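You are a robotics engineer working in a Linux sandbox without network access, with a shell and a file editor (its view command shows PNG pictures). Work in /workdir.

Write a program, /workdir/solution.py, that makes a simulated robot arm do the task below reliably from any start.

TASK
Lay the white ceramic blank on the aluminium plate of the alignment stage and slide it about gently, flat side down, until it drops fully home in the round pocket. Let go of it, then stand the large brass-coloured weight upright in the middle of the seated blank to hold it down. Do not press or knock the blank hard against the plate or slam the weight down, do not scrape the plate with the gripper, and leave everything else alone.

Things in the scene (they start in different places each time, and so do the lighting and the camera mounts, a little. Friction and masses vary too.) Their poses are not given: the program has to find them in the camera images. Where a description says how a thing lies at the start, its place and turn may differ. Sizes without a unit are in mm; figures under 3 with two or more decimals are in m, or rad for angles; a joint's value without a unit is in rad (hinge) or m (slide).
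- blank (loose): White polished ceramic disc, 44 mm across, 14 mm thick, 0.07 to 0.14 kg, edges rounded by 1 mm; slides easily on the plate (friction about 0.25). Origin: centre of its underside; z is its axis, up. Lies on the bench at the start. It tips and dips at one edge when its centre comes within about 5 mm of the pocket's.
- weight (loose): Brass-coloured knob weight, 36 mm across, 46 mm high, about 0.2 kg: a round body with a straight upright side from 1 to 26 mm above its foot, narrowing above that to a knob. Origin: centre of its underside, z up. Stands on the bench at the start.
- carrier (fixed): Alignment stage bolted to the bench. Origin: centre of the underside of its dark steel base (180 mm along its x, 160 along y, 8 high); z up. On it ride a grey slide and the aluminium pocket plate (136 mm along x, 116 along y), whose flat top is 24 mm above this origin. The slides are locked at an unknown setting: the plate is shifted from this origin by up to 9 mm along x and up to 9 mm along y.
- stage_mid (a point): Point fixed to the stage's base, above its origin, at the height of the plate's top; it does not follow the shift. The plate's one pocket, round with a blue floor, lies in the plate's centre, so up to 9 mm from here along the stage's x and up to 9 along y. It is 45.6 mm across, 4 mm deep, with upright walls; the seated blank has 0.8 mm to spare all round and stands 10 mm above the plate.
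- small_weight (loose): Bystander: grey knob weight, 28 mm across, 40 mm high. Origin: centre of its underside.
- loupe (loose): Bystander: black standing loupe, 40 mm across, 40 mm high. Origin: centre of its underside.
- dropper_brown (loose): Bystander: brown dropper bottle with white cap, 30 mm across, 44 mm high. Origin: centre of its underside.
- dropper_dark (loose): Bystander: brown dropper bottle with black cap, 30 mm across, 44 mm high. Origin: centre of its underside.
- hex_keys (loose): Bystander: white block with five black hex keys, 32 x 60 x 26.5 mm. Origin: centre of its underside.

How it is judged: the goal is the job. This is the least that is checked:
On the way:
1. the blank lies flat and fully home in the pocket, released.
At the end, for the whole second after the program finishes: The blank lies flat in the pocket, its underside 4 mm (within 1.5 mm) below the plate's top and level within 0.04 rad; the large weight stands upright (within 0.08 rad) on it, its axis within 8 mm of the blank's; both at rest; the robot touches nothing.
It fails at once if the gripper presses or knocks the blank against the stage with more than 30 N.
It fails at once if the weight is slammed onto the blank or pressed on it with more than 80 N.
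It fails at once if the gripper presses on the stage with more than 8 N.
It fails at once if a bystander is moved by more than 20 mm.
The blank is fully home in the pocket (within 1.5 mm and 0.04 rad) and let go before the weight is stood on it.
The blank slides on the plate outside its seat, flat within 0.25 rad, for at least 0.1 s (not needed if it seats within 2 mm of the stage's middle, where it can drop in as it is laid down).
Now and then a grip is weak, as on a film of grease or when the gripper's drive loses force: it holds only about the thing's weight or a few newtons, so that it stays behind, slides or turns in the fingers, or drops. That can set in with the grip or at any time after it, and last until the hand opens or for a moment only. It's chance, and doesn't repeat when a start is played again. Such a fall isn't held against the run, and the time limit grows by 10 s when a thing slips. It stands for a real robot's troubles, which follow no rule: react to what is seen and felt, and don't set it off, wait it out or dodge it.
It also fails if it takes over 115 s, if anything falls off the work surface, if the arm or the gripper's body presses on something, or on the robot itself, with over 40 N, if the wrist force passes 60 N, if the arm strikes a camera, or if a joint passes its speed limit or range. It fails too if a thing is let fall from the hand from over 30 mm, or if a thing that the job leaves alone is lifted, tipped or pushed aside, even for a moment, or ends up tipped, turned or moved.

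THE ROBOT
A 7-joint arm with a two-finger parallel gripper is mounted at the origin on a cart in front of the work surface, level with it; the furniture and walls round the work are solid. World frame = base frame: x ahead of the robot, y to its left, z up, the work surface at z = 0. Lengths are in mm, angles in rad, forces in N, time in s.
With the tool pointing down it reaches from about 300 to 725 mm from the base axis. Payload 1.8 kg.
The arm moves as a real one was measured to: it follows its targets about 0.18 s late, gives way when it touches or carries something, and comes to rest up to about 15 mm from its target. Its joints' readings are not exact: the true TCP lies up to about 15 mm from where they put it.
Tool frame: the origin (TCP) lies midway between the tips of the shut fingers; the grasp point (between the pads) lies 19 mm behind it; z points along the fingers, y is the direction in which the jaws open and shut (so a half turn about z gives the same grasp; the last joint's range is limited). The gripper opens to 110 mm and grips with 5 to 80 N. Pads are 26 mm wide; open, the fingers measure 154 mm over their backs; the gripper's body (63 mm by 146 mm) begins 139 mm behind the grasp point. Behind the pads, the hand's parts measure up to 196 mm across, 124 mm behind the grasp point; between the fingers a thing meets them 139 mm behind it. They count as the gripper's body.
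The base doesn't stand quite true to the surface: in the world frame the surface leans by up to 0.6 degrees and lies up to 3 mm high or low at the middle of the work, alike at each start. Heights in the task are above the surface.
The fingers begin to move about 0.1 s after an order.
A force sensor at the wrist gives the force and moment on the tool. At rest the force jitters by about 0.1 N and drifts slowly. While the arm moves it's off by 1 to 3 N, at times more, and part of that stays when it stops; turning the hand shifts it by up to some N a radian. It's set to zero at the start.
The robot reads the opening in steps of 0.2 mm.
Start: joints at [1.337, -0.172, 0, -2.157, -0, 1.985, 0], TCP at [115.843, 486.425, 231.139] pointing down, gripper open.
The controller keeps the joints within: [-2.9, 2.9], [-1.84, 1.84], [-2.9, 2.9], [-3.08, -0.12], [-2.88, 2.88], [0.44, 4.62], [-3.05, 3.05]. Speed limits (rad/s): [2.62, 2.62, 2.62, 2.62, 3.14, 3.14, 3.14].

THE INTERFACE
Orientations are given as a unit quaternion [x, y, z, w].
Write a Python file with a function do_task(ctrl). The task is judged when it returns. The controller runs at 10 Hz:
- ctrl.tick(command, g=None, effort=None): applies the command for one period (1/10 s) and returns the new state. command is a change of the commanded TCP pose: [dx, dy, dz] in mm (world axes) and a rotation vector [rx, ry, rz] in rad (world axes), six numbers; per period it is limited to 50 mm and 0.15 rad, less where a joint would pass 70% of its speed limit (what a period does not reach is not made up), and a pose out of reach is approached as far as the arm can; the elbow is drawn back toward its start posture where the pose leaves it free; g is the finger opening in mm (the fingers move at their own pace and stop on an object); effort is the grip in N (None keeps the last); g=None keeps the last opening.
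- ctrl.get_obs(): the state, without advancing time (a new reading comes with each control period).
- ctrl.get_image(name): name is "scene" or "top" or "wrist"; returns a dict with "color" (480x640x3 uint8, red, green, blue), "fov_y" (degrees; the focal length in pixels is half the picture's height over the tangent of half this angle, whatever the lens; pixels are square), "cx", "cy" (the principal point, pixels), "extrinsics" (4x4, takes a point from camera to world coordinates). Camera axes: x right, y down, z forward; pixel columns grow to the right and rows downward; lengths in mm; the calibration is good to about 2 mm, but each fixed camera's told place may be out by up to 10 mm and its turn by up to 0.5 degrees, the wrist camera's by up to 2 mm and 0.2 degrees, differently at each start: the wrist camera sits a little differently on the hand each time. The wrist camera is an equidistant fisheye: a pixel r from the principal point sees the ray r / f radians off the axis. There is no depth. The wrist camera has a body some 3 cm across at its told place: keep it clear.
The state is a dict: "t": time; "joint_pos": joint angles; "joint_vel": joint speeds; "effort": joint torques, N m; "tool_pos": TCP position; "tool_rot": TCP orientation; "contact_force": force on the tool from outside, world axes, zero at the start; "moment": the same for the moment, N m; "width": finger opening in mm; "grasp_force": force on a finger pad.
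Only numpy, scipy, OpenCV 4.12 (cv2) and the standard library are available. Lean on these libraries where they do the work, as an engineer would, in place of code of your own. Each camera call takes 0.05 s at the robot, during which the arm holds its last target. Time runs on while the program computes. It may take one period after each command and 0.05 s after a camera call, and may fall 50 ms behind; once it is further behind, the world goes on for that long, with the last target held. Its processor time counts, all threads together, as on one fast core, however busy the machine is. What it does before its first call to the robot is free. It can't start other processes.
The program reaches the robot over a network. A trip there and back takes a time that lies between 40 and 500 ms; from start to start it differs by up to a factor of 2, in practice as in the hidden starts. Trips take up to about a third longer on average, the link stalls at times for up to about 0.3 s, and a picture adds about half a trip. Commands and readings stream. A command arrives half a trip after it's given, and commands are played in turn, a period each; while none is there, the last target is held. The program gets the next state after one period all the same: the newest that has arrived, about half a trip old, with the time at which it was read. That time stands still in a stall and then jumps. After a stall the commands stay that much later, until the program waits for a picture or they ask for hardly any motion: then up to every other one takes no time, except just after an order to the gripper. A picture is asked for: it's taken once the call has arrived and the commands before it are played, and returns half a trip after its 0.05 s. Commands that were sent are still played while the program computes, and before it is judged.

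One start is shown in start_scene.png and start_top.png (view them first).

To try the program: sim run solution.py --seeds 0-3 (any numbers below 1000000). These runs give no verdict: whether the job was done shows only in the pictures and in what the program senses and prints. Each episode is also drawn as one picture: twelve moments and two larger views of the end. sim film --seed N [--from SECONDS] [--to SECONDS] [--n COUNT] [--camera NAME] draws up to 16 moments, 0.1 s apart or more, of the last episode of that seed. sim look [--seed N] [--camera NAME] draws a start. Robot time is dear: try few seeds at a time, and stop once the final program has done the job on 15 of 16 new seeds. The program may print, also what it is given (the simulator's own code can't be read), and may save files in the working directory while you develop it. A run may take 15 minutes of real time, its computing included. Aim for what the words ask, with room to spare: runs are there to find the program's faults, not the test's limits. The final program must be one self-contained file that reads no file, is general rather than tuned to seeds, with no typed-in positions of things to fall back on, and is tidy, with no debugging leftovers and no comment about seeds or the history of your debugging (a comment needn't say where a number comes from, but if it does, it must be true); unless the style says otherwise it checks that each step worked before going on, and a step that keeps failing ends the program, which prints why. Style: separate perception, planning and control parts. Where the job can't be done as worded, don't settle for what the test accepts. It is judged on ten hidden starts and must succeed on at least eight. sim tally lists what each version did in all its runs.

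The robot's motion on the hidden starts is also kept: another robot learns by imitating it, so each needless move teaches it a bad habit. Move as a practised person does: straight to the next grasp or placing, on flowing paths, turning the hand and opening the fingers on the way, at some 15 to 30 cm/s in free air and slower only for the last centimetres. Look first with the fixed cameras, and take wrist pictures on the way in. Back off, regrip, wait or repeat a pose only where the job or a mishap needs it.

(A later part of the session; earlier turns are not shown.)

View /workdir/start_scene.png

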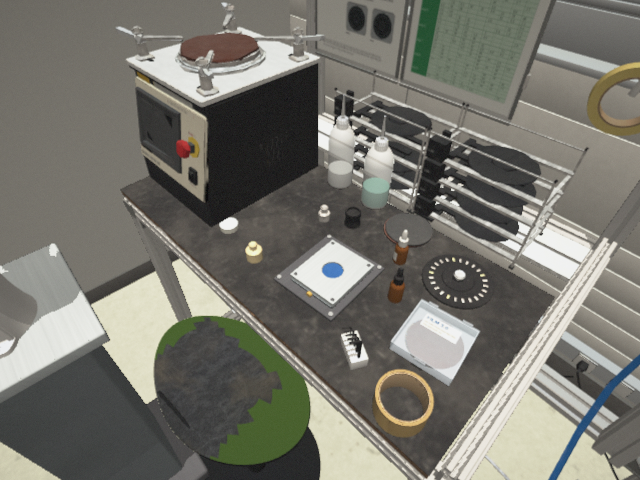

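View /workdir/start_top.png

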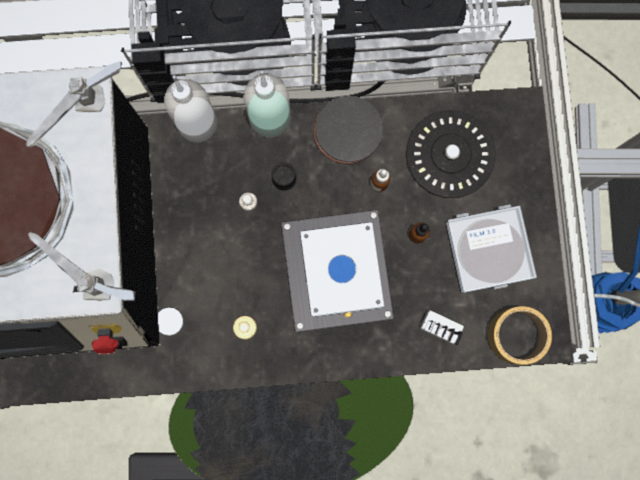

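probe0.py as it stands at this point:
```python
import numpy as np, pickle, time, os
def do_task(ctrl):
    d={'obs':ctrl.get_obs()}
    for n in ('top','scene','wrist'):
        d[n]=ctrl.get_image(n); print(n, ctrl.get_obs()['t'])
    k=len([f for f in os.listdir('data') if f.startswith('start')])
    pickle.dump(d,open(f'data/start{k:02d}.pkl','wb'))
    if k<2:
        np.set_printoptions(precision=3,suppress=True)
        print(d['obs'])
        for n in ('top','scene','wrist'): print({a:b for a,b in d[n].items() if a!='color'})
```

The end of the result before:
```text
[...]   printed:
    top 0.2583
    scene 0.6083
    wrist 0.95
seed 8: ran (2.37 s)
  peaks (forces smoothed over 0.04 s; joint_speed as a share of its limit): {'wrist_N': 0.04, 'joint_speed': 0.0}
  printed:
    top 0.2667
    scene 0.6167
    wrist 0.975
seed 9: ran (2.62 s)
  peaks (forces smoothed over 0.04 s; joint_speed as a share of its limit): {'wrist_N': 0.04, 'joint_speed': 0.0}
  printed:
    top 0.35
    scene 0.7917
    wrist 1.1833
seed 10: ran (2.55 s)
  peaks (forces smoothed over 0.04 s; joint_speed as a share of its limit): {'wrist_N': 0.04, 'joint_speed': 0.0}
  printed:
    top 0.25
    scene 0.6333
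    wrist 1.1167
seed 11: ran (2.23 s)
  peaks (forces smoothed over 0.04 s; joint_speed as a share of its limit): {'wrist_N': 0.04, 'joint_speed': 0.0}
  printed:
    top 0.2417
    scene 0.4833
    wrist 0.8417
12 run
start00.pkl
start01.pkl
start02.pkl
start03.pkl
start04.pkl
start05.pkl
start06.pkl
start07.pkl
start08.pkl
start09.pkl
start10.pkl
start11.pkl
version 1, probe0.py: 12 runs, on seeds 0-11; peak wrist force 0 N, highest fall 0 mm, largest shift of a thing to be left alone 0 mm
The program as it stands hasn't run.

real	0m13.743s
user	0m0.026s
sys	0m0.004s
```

```bash
cd /workdir; cat > lib.py <<'E'
import numpy as np, cv2, pickle
np.set_printoptions(precision=2,suppress=True,linewidth=160)
def proj(im,P,fish=False):
    E=im['extrinsics']; f=240/np.tan(np.radians(im['fov_y'])/2)
    p=(np.asarray(P,float)-E[:3,3])@E[:3,:3]
    if fish:
        r=np.hypot(p[...,0],p[...,1]); th=np.arctan2(r,p[...,2]); uv=p[...,:2]*(th/np.maximum(r,1e-9))[...,None]
    else: uv=p[...,:2]/p[...,2:]
    return uv*f+[im['cx'],im['cy']]
def ray(im,uv,fish=False):
    E=im['extrinsics']; f=240/np.tan(np.radians(im['fov_y'])/2)
    q=(np.asarray(uv,float)-[im['cx'],im['cy']])/f
    if fish:
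        th=np.linalg.norm(q); d=np.r_[q*np.sinc(th/np.pi),np.cos(th)]
    else: d=np.r_[q,1]
    d=E[:3,:3]@d
    return E[:3,3],d/np.linalg.norm(d)
def onz(im,uv,z,fish=False):
    o,d=ray(im,uv,fish); return o+d*(z-o[2])/d[2]
def tri(rs):
    A=sum(np.eye(3)-np.outer(d,d) for o,d in rs); b=sum((np.eye(3)-np.outer(d,d))@o for o,d in rs)
    p=np.linalg.solve(A,b); return p,[np.linalg.norm(np.cross(p-o,d)) for o,d in rs]
def load(k): return pickle.load(open(f'data/start{k:02d}.pkl','rb'))
E
python3 -c "
from lib import *
ims=[]
for k in range(12):
    d=load(k); im=d['top']
    X,Y=np.meshgrid(np.arange(850,300,-1.),np.arange(100,-500,-1.),indexing='ij')
    uv=proj(im,np.dstack([X,Y,0*X])).astype(np.float32)
    o=cv2.remap(im['color'][...,::-1].copy(),uv[...,0],uv[...,1],1)
    for x in range(400,850,100): cv2.line(o,(0,850-x),(599,850-x),(0,120,0)); cv2.putText(o,str(x),(0,850-x),0,.4,(0,0,255))
    for y in range(-400,100,100): cv2.line(o,(100-y,0),(100-y,549),(0,120,0)); cv2.putText(o,str(y),(100-y,540),0,.4,(0,0,255))
    ims.append(o)
cv2.imwrite('m.png',np.vstack([np.hstack(ims[i:i+4]) for i in (0,4,8)]))
d=load(0)
cv2.imwrite('m2.png',np.vstack([cv2.resize(d[n]['color'][:400,:420,::-1],None,fx=2.5,fy=2.5,interpolation=cv2.INTER_CUBIC) for n in('top','scene')]))
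"
```

View /workdir/m.png

View /workdir/m2.png

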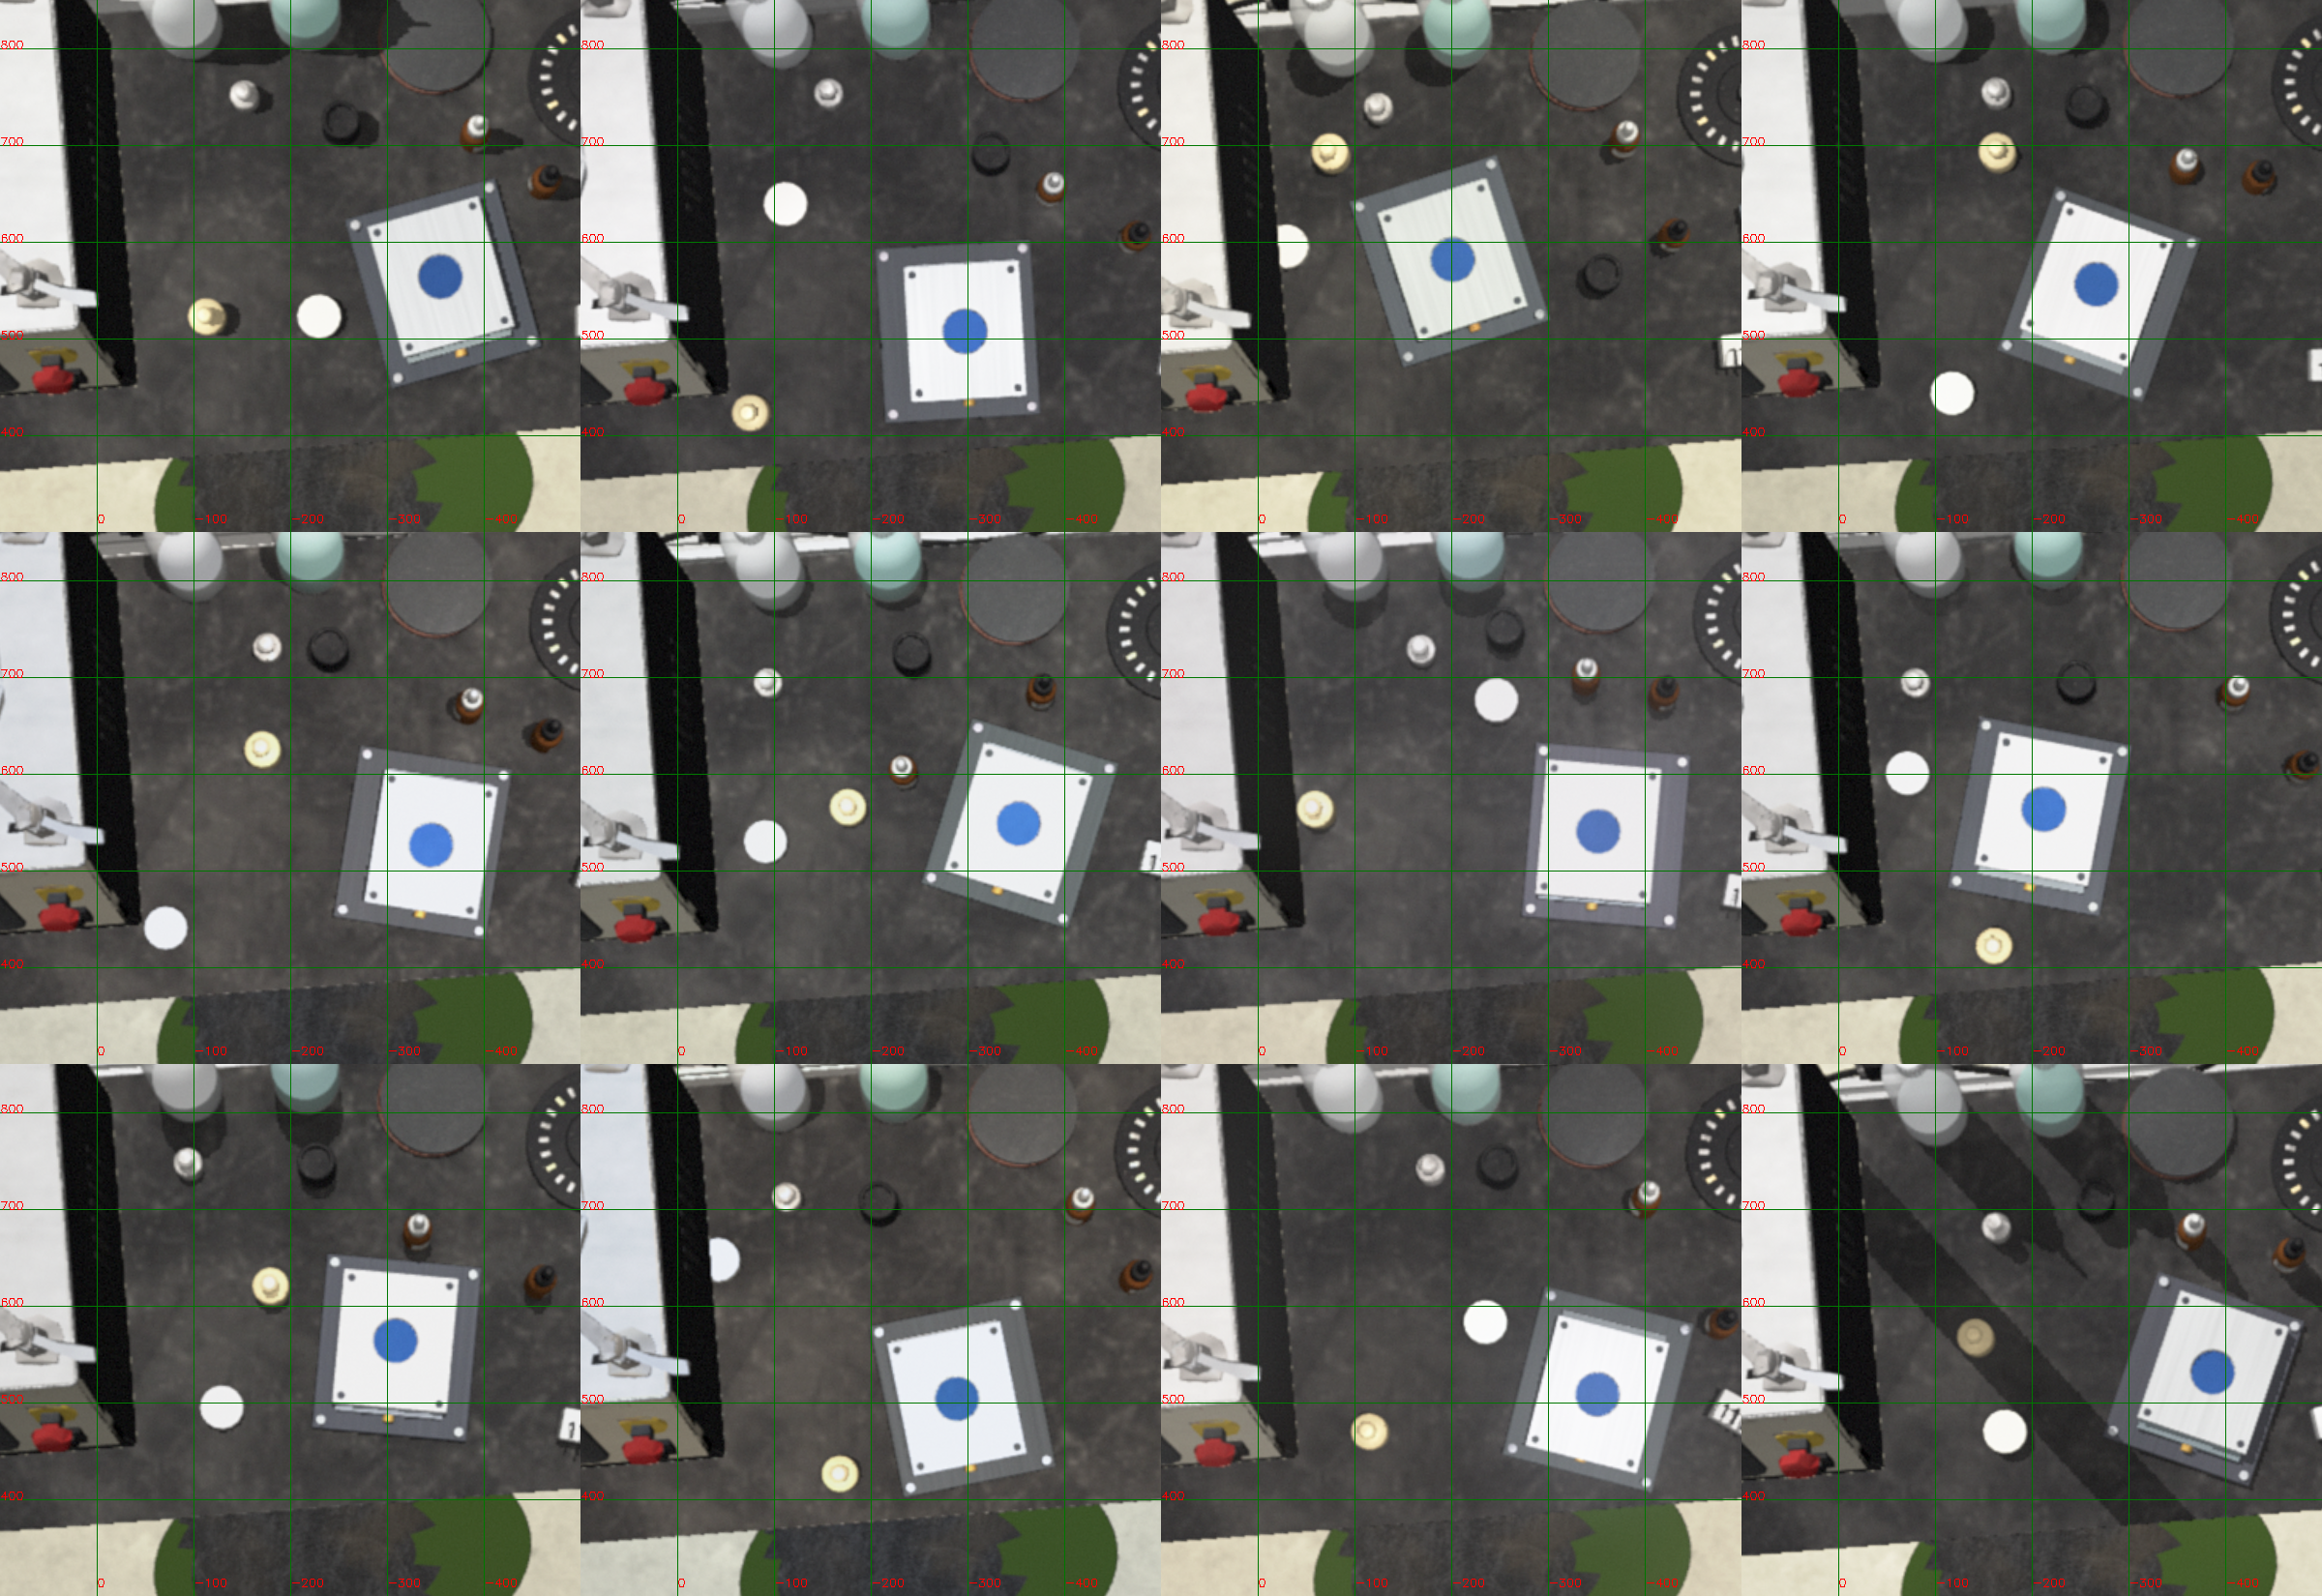

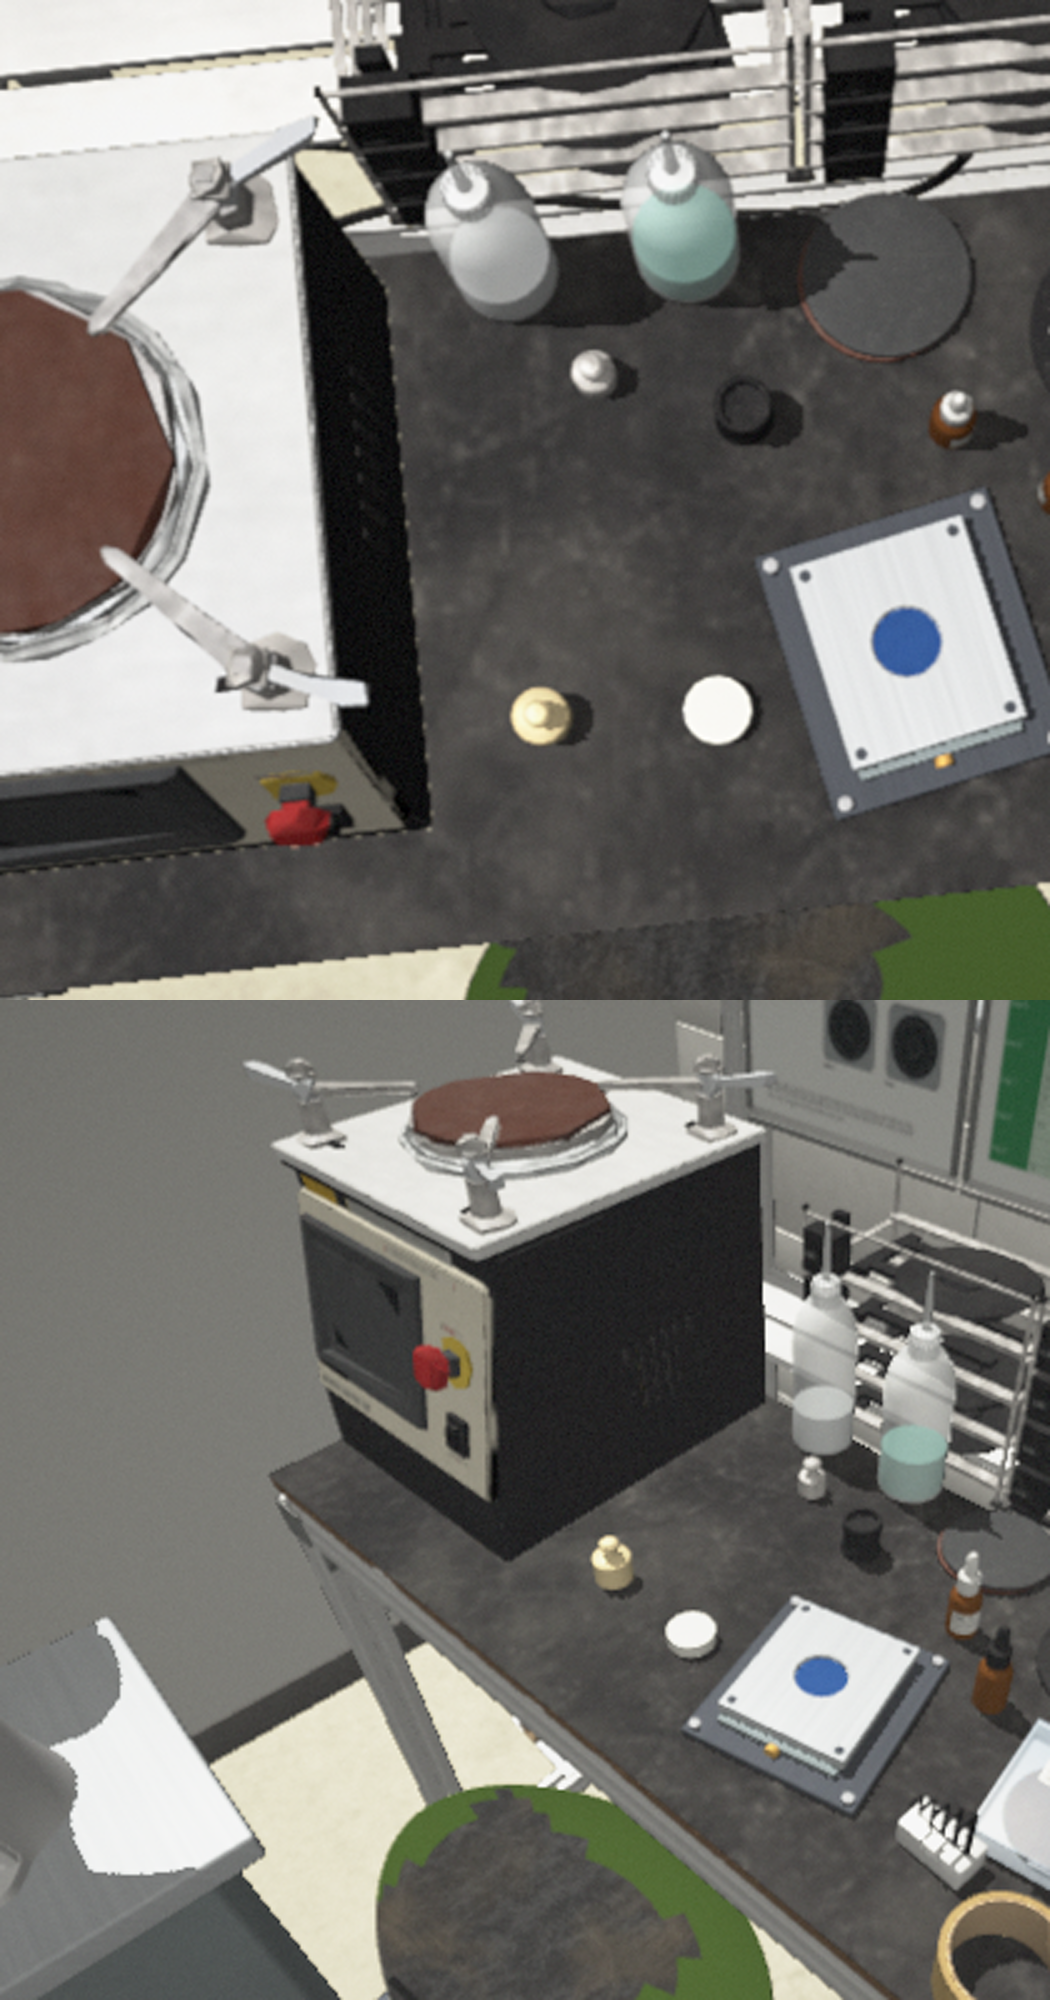

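```bash
cd /workdir; python3 -c "
from lib import *
r=[]
for k in (2,9,6,4):
    d=load(k); row=[]
    for n in ('top','scene'):
        u,v=proj(d[n],[570,-40,20]).astype(int); s=90 if n=='top' else 70
        c=d[n]['color'][v-s:v+s,u-s:u+s,::-1]
        c=(255*(c/255.)**.55).astype(np.uint8)
        row.append(cv2.resize(c,(560,560),interpolation=cv2.INTER_CUBIC))
    r.append(np.vstack(row))
cv2.imwrite('m.png',np.hstack(r))
d=load(0)
for nm,a,b in [('top front corner',(335,738),(478,250)),('top back corner',(292,152),(765,130)),('base front',(430,826),(508,558)),('base back',(388,295),(765,402)),('lever tip',(365,692),(462,150)),('lever back tip',(316,125),(772,75)),('button',(298,825),(428,368)),('bottle tip',(452,160),(830,222)),('bottle2 tip',(666,135),(933,272)),('top far corner',(0,775),(275,145)),('weight',(537,713),(610,545)),('rack',(318,92),(806,210))]:
    print(nm,tri([ray(d['top'],np.array(a)/2.5),ray(d['scene'],np.array(b)/2.5)]))
"
```

View /workdir/m.png

```text
top front corner (array([486.79, -46.89, 306.28]), [np.float64(4.134007777408852), np.float64(4.1340077774088995)])
top back corner (array([796.32, -26.28, 311.82]), [np.float64(3.064768476578065), np.float64(3.0647684765776306)])
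base front (array([447.27, -41.64,  16.38]), [np.float64(5.421947430279679), np.float64(5.421947430279638)])
base back (array([799.68, -15.19,  15.26]), [np.float64(5.874124802809083), np.float64(5.874124802809003)])
lever tip (array([492.24, -74.37, 386.15]), [np.float64(15.56809333311178), np.float64(15.568093333111792)])
lever back tip (array([788.54, -49.83, 365.13]), [np.float64(5.837685290427905), np.float64(5.837685290427734)])
button (array([443.45,  -2.03, 204.41]), [np.float64(7.035298702200944), np.float64(7.035298702200865)])
bottle tip (array([811.77, -98.21, 244.9 ]), [np.float64(4.326257339490981), np.float64(4.32625733949103)])
bottle2 tip (array([ 825.35, -215.86,  233.46]), [np.float64(5.828524320784067), np.float64(5.828524320783882)])
top far corner (array([446.54, 114.18, 352.51]), [np.float64(29.280750722106564), np.float64(29.28075072210637)])
weight (array([ 516.26, -113.71,   36.3 ]), [np.float64(5.805249248984421), np.float64(5.805249248984454)])
rack (array([863.62, -15.4 , 215.46]), [np.float64(6.232739868406257), np.float64(6.2327398684065205)])
```

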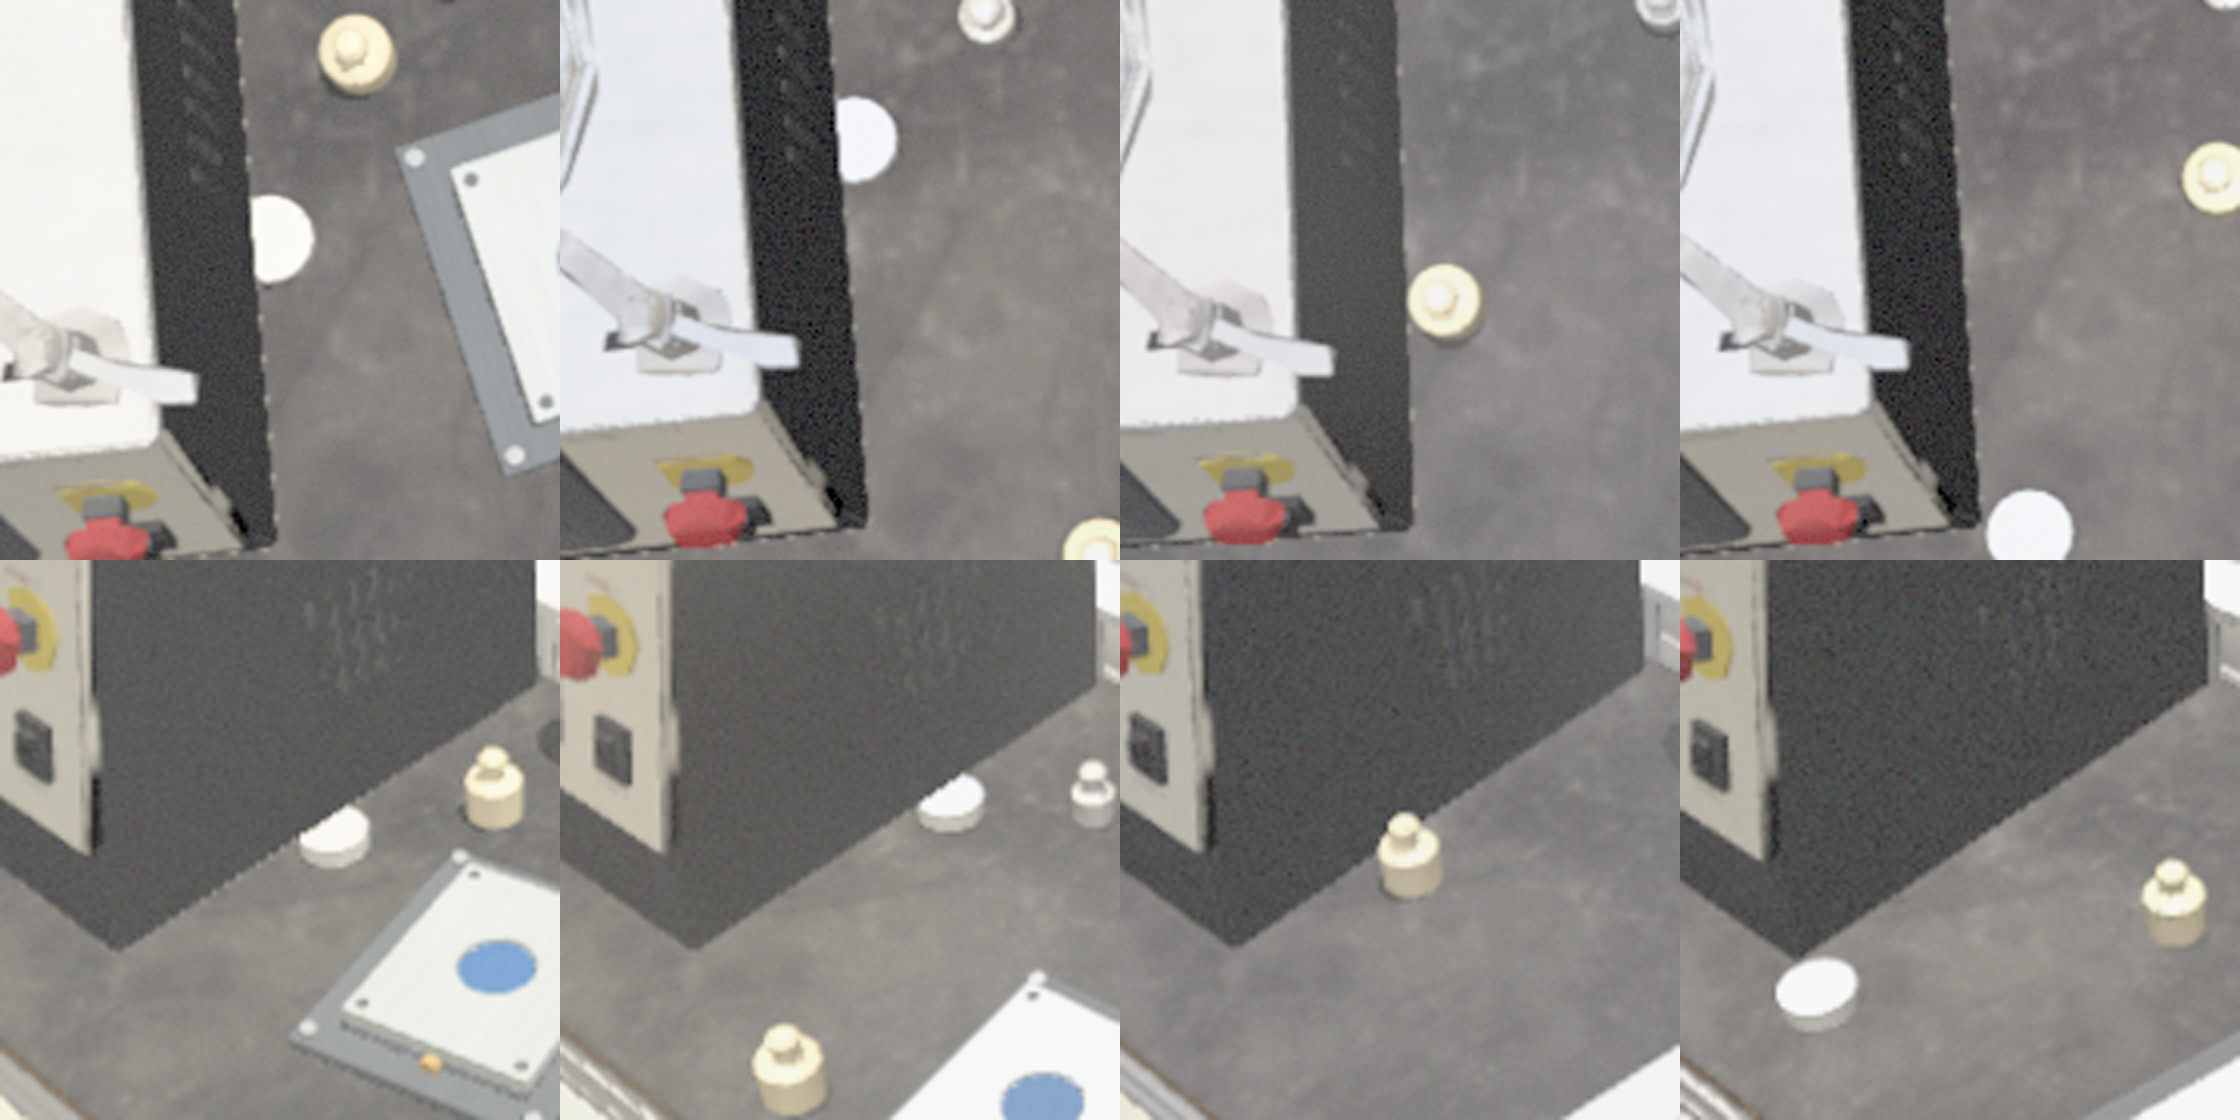

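```bash
cd /workdir; mkdir -p looks; time (for s in $(seq 100 159); do p=$(sim look --seed $s --camera top | awk '{print $2}'); mv $p looks/top$s.png; done); python3 -c "
import cv2,numpy as np
a=[]
for s in range(100,160):
    i=cv2.imread(f'looks/top{s}.png')[100:400,110:400].copy(); cv2.putText(i,str(s),(5,20),0,.6,(0,0,255),2); a.append(i)
cv2.imwrite('m.png',np.vstack([np.hstack(a[i:i+10]) for i in range(0,60,10)]))
from lib import *
from scipy.spatial.transform import Rotation as R
def fk(q):
    dh=[(0,333,0),(0,0,-1),(0,316,1),(82.5,0,1),(-82.5,384,-1),(0,0,1),(88,0,1)]
    T=np.eye(4)
    for (a,d,al),t in zip(dh,q):
        A=np.eye(4);A[:3,:3]=R.from_euler('XZ',[al*np.pi/2,t]).as_matrix();A[:3,3]=R.from_euler('x',al*np.pi/2).apply([a,0,d]);T=T@A
    return T
o=load(0)['obs'];T=fk(o['joint_pos']);print(T, T[:3,:3].T@(o['tool_pos']-T[:3,3]), T[:3,:3].T@R.from_quat(o['tool_rot']).as_matrix())
for k in range(4):
  d=load(k);o=d['obs'];Rt=R.from_quat(o['tool_rot']).as_matrix();E=d['wrist']['extrinsics'];print(Rt.T@(E[:3,3]-o['tool_pos']),(Rt.T@E[:3,:3]).ravel())
"
```

View /workdir/m.png

```text
[[  0.23   0.97   0.   115.84]
 [  0.97  -0.23   0.   486.28]
 [  0.     0.    -1.   580.36]
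 [  0.     0.     0.     1.  ]] [  0.   -0.  348.3] [[ 1.  0. -0.]
 [-0.  1. -0.]
 [-0.  0.  1.]]
[  72.95   18.85 -221.11] [ 0.   -0.97 -0.22  1.    0.    0.   -0.   -0.22  0.97]
[  72.96   18.81 -221.12] [ 0.   -0.97 -0.22  1.    0.    0.   -0.   -0.22  0.97]
[  72.96   18.81 -221.13] [ 0.   -0.97 -0.22  1.    0.    0.   -0.   -0.22  0.97]
[  72.97   18.81 -221.11] [ 0.   -0.97 -0.22  1.    0.    0.   -0.   -0.22  0.97]

real	1m56.173s
user	0m1.784s
sys	0m0.470s
```

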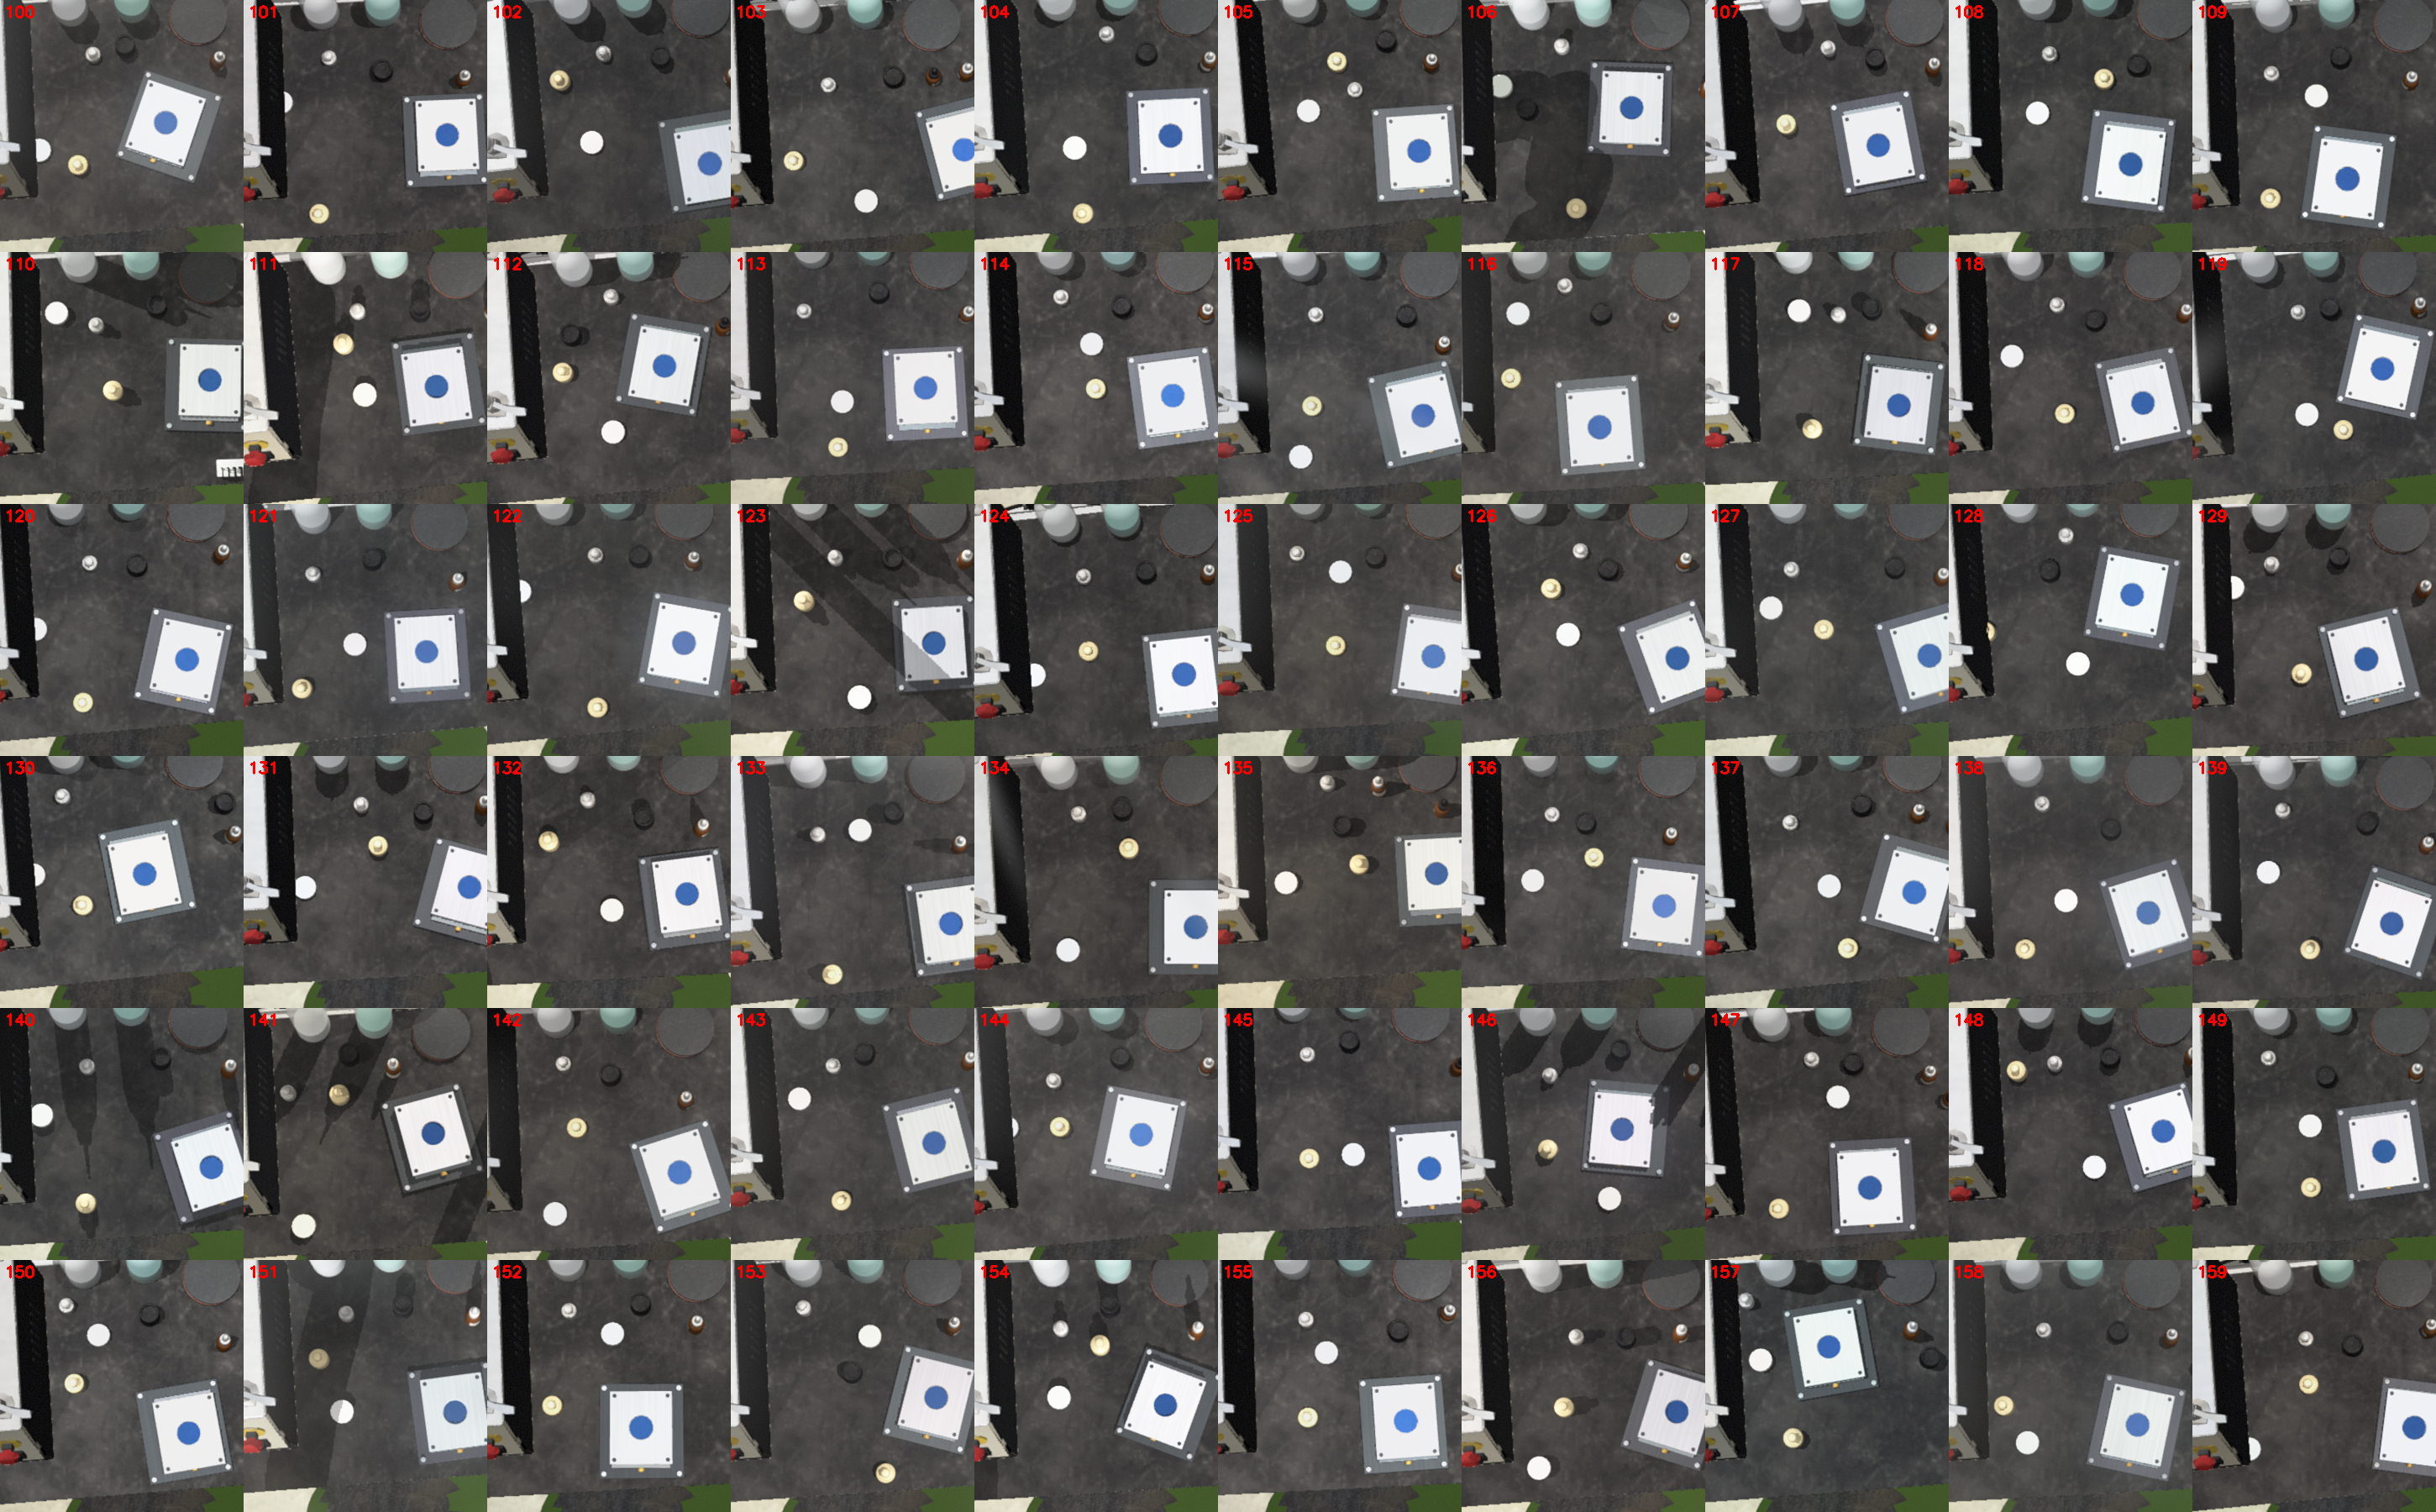

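```bash
cd /workdir; for s in 128 133 144 101 120 159; do p=$(sim look --seed $s --camera scene | awk '{print $2}'); mv $p looks/scene$s.png; done; python3 -c "
import cv2,numpy as np
a=[]
for s in (128,133,144,101,120,159):
    i=cv2.imread(f'looks/scene{s}.png')[140:300,170:330]; j=cv2.imread(f'looks/top{s}.png')[160:400,90:330]
    f=lambda c:cv2.resize((255*(c/255.)**.6).astype(np.uint8),(400,400),interpolation=2)
    a.append(np.vstack([f(i),f(j)]))
cv2.imwrite('m.png',np.hstack(a))"
```

View /workdir/m.png

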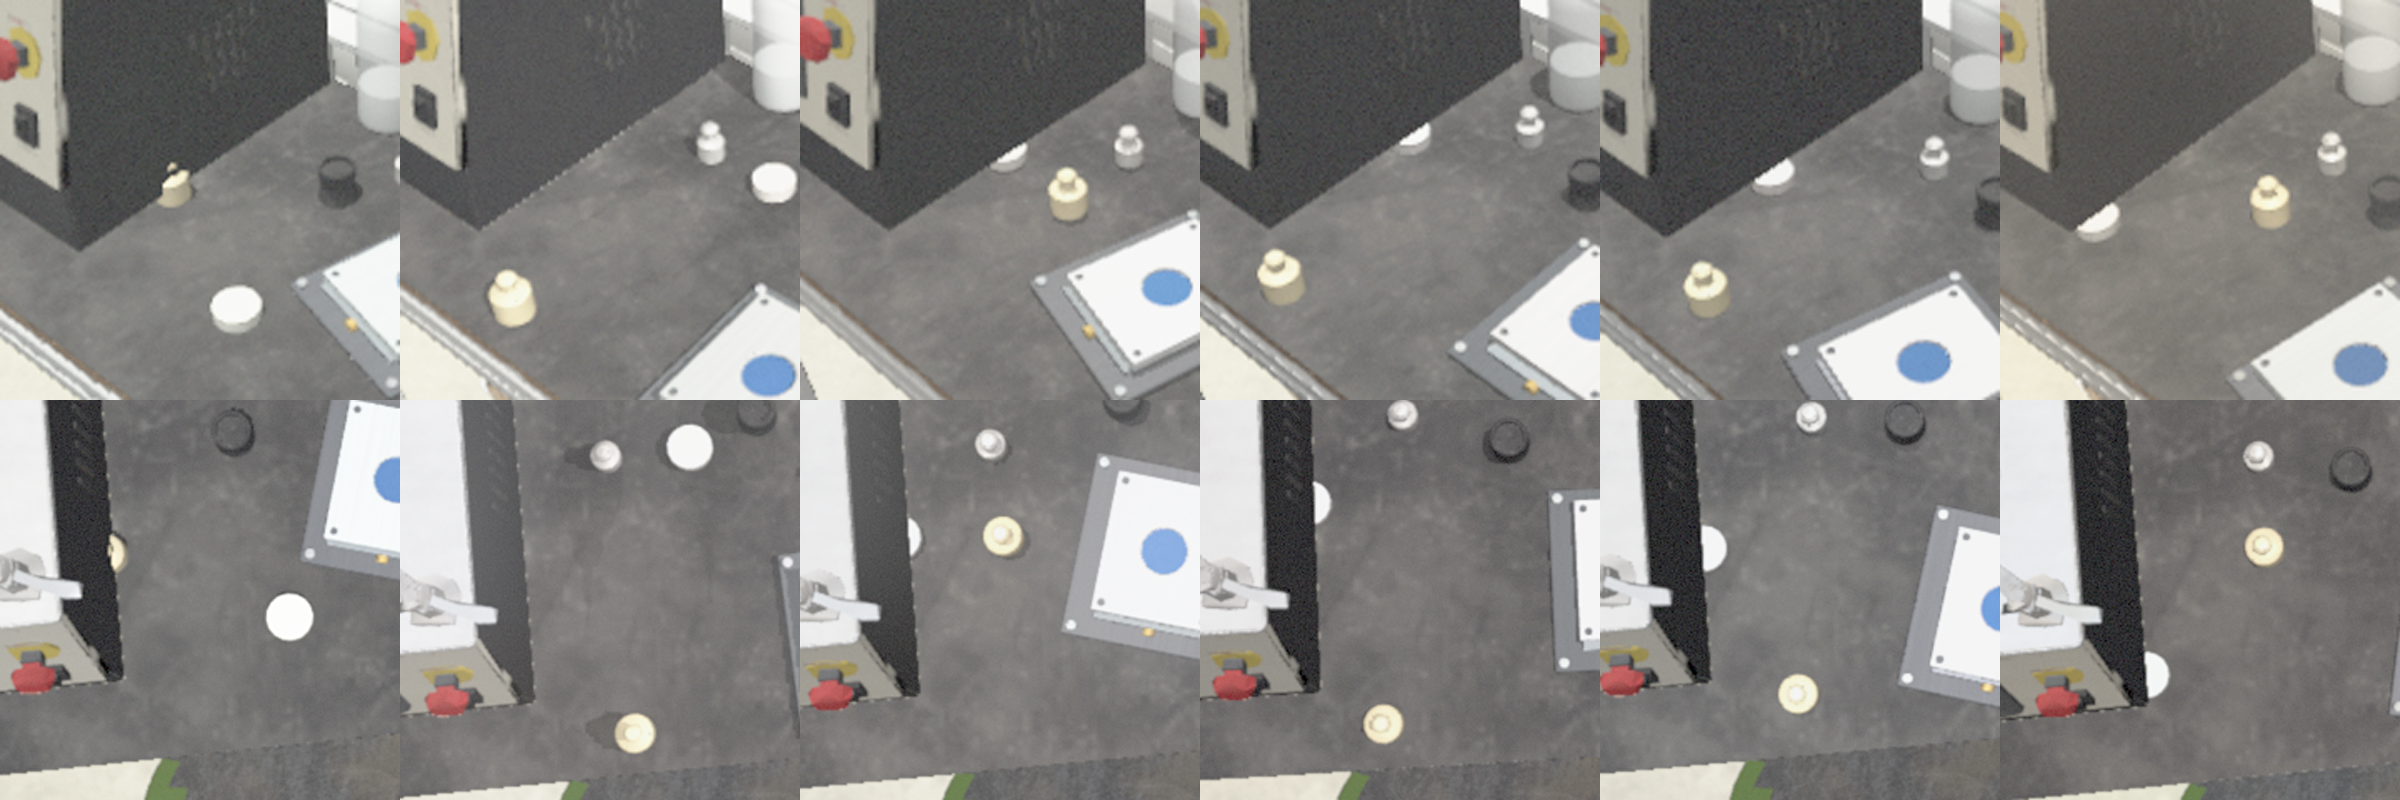

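```bash
cd /workdir; cat > probe1.py <<'E'
import numpy as np, pickle
from scipy.spatial.transform import Rotation as R, Slerp
from scipy.interpolate import CubicSpline
def rot(yaw,tilt=0):
    return R.from_euler('z',yaw)*R.from_euler('y',tilt)*R.from_euler('x',np.pi)
def do_task(ctrl):
    o=ctrl.get_obs(); S={'p':o['tool_pos'].copy(),'r':R.from_quat(o['tool_rot'])}; log=[]; pics=[]
    def step(p,r=None,g=None,e=None,tag=''):
        r=r or S['r']
        o=ctrl.tick(np.r_[p-S['p'],(r*S['r'].inv()).as_rotvec()],g,e); S['p']=np.array(p,float);S['r']=r
        log.append((tag,S['p'].copy(),r.as_quat(),o)); return o
    def move(pts,r,T,g=None,tag='mv'):
        P=np.vstack([S['p'],pts]); s=np.r_[0,np.cumsum(np.linalg.norm(np.diff(P,axis=0),axis=1)+1e-6)]; c=CubicSpline(s/s[-1],P,bc_type='natural'); sl=Slerp([0,1],R.concatenate([S['r'],r]))
        n=int(T*10)
        for i in range(1,n+1):
            u=i/n; u=u*u*(3-2*u); step(c(u),sl(u),g,tag=tag)
    def wait(n,g=None,tag='w'):
        for i in range(n): step(S['p'],g=g,tag=tag)
    def pic(*ns):
        pics.append({n:ctrl.get_image(n) for n in ns}); pics[-1]['obs']=ctrl.get_obs()
    r=rot(-1.5)
    move([[280,230,200],[335,-20,160],[445,-125,100]],r,4.5,64); wait(8); pic('wrist','scene','top')
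    move([[445,-125,40]],r,1); wait(8); pic('wrist','scene')
    move([[555,-265,70]],r,1.5,44); wait(8); pic('wrist','scene','top')
    for ax in range(3):
        for sg in (1,-1):
            for i in range(10): step(S['p']+np.eye(3)[ax]*sg*.6,tag=f'ramp{ax}')
            wait(4)
    move([[640,-165,90]],r,1.2,0); wait(8); pic('wrist','scene')
    r=rot(-1.5,.5)
    move([[600,-65,60]],r,1.5,0); wait(8); pic('wrist','scene','top')
    f0=ctrl.get_obs()['contact_force']
    for i in range(45):
        o=step(S['p']+[0,1.2,0],tag='wall')
        if np.linalg.norm(o['contact_force']-f0)>5: break
    wait(4); pic('wrist','scene')
    move([[600,-85,60]],r,.8,0)
    pickle.dump((log,pics),open('data/p1.pkl','wb'))
E
sim run probe1.py --seeds 0; python3 -c "
from lib import *
from scipy.spatial.transform import Rotation as R
log,pics=pickle.load(open('data/p1.pkl','rb'))
for tag,p,q,o in log: print(tag,'%.2f'%o['t'],p,o['tool_pos']-p,(R.from_quat(o['tool_rot'])*R.from_quat(q).inv()).as_rotvec()*57.3,o['contact_force'],o['width'])
cv2.imwrite('m.png',np.vstack([np.hstack([p[n]['color'][...,::-1] for p in pics[i:i+3]]) for n in ('wrist','scene') for i in (0,3)]))
"
```

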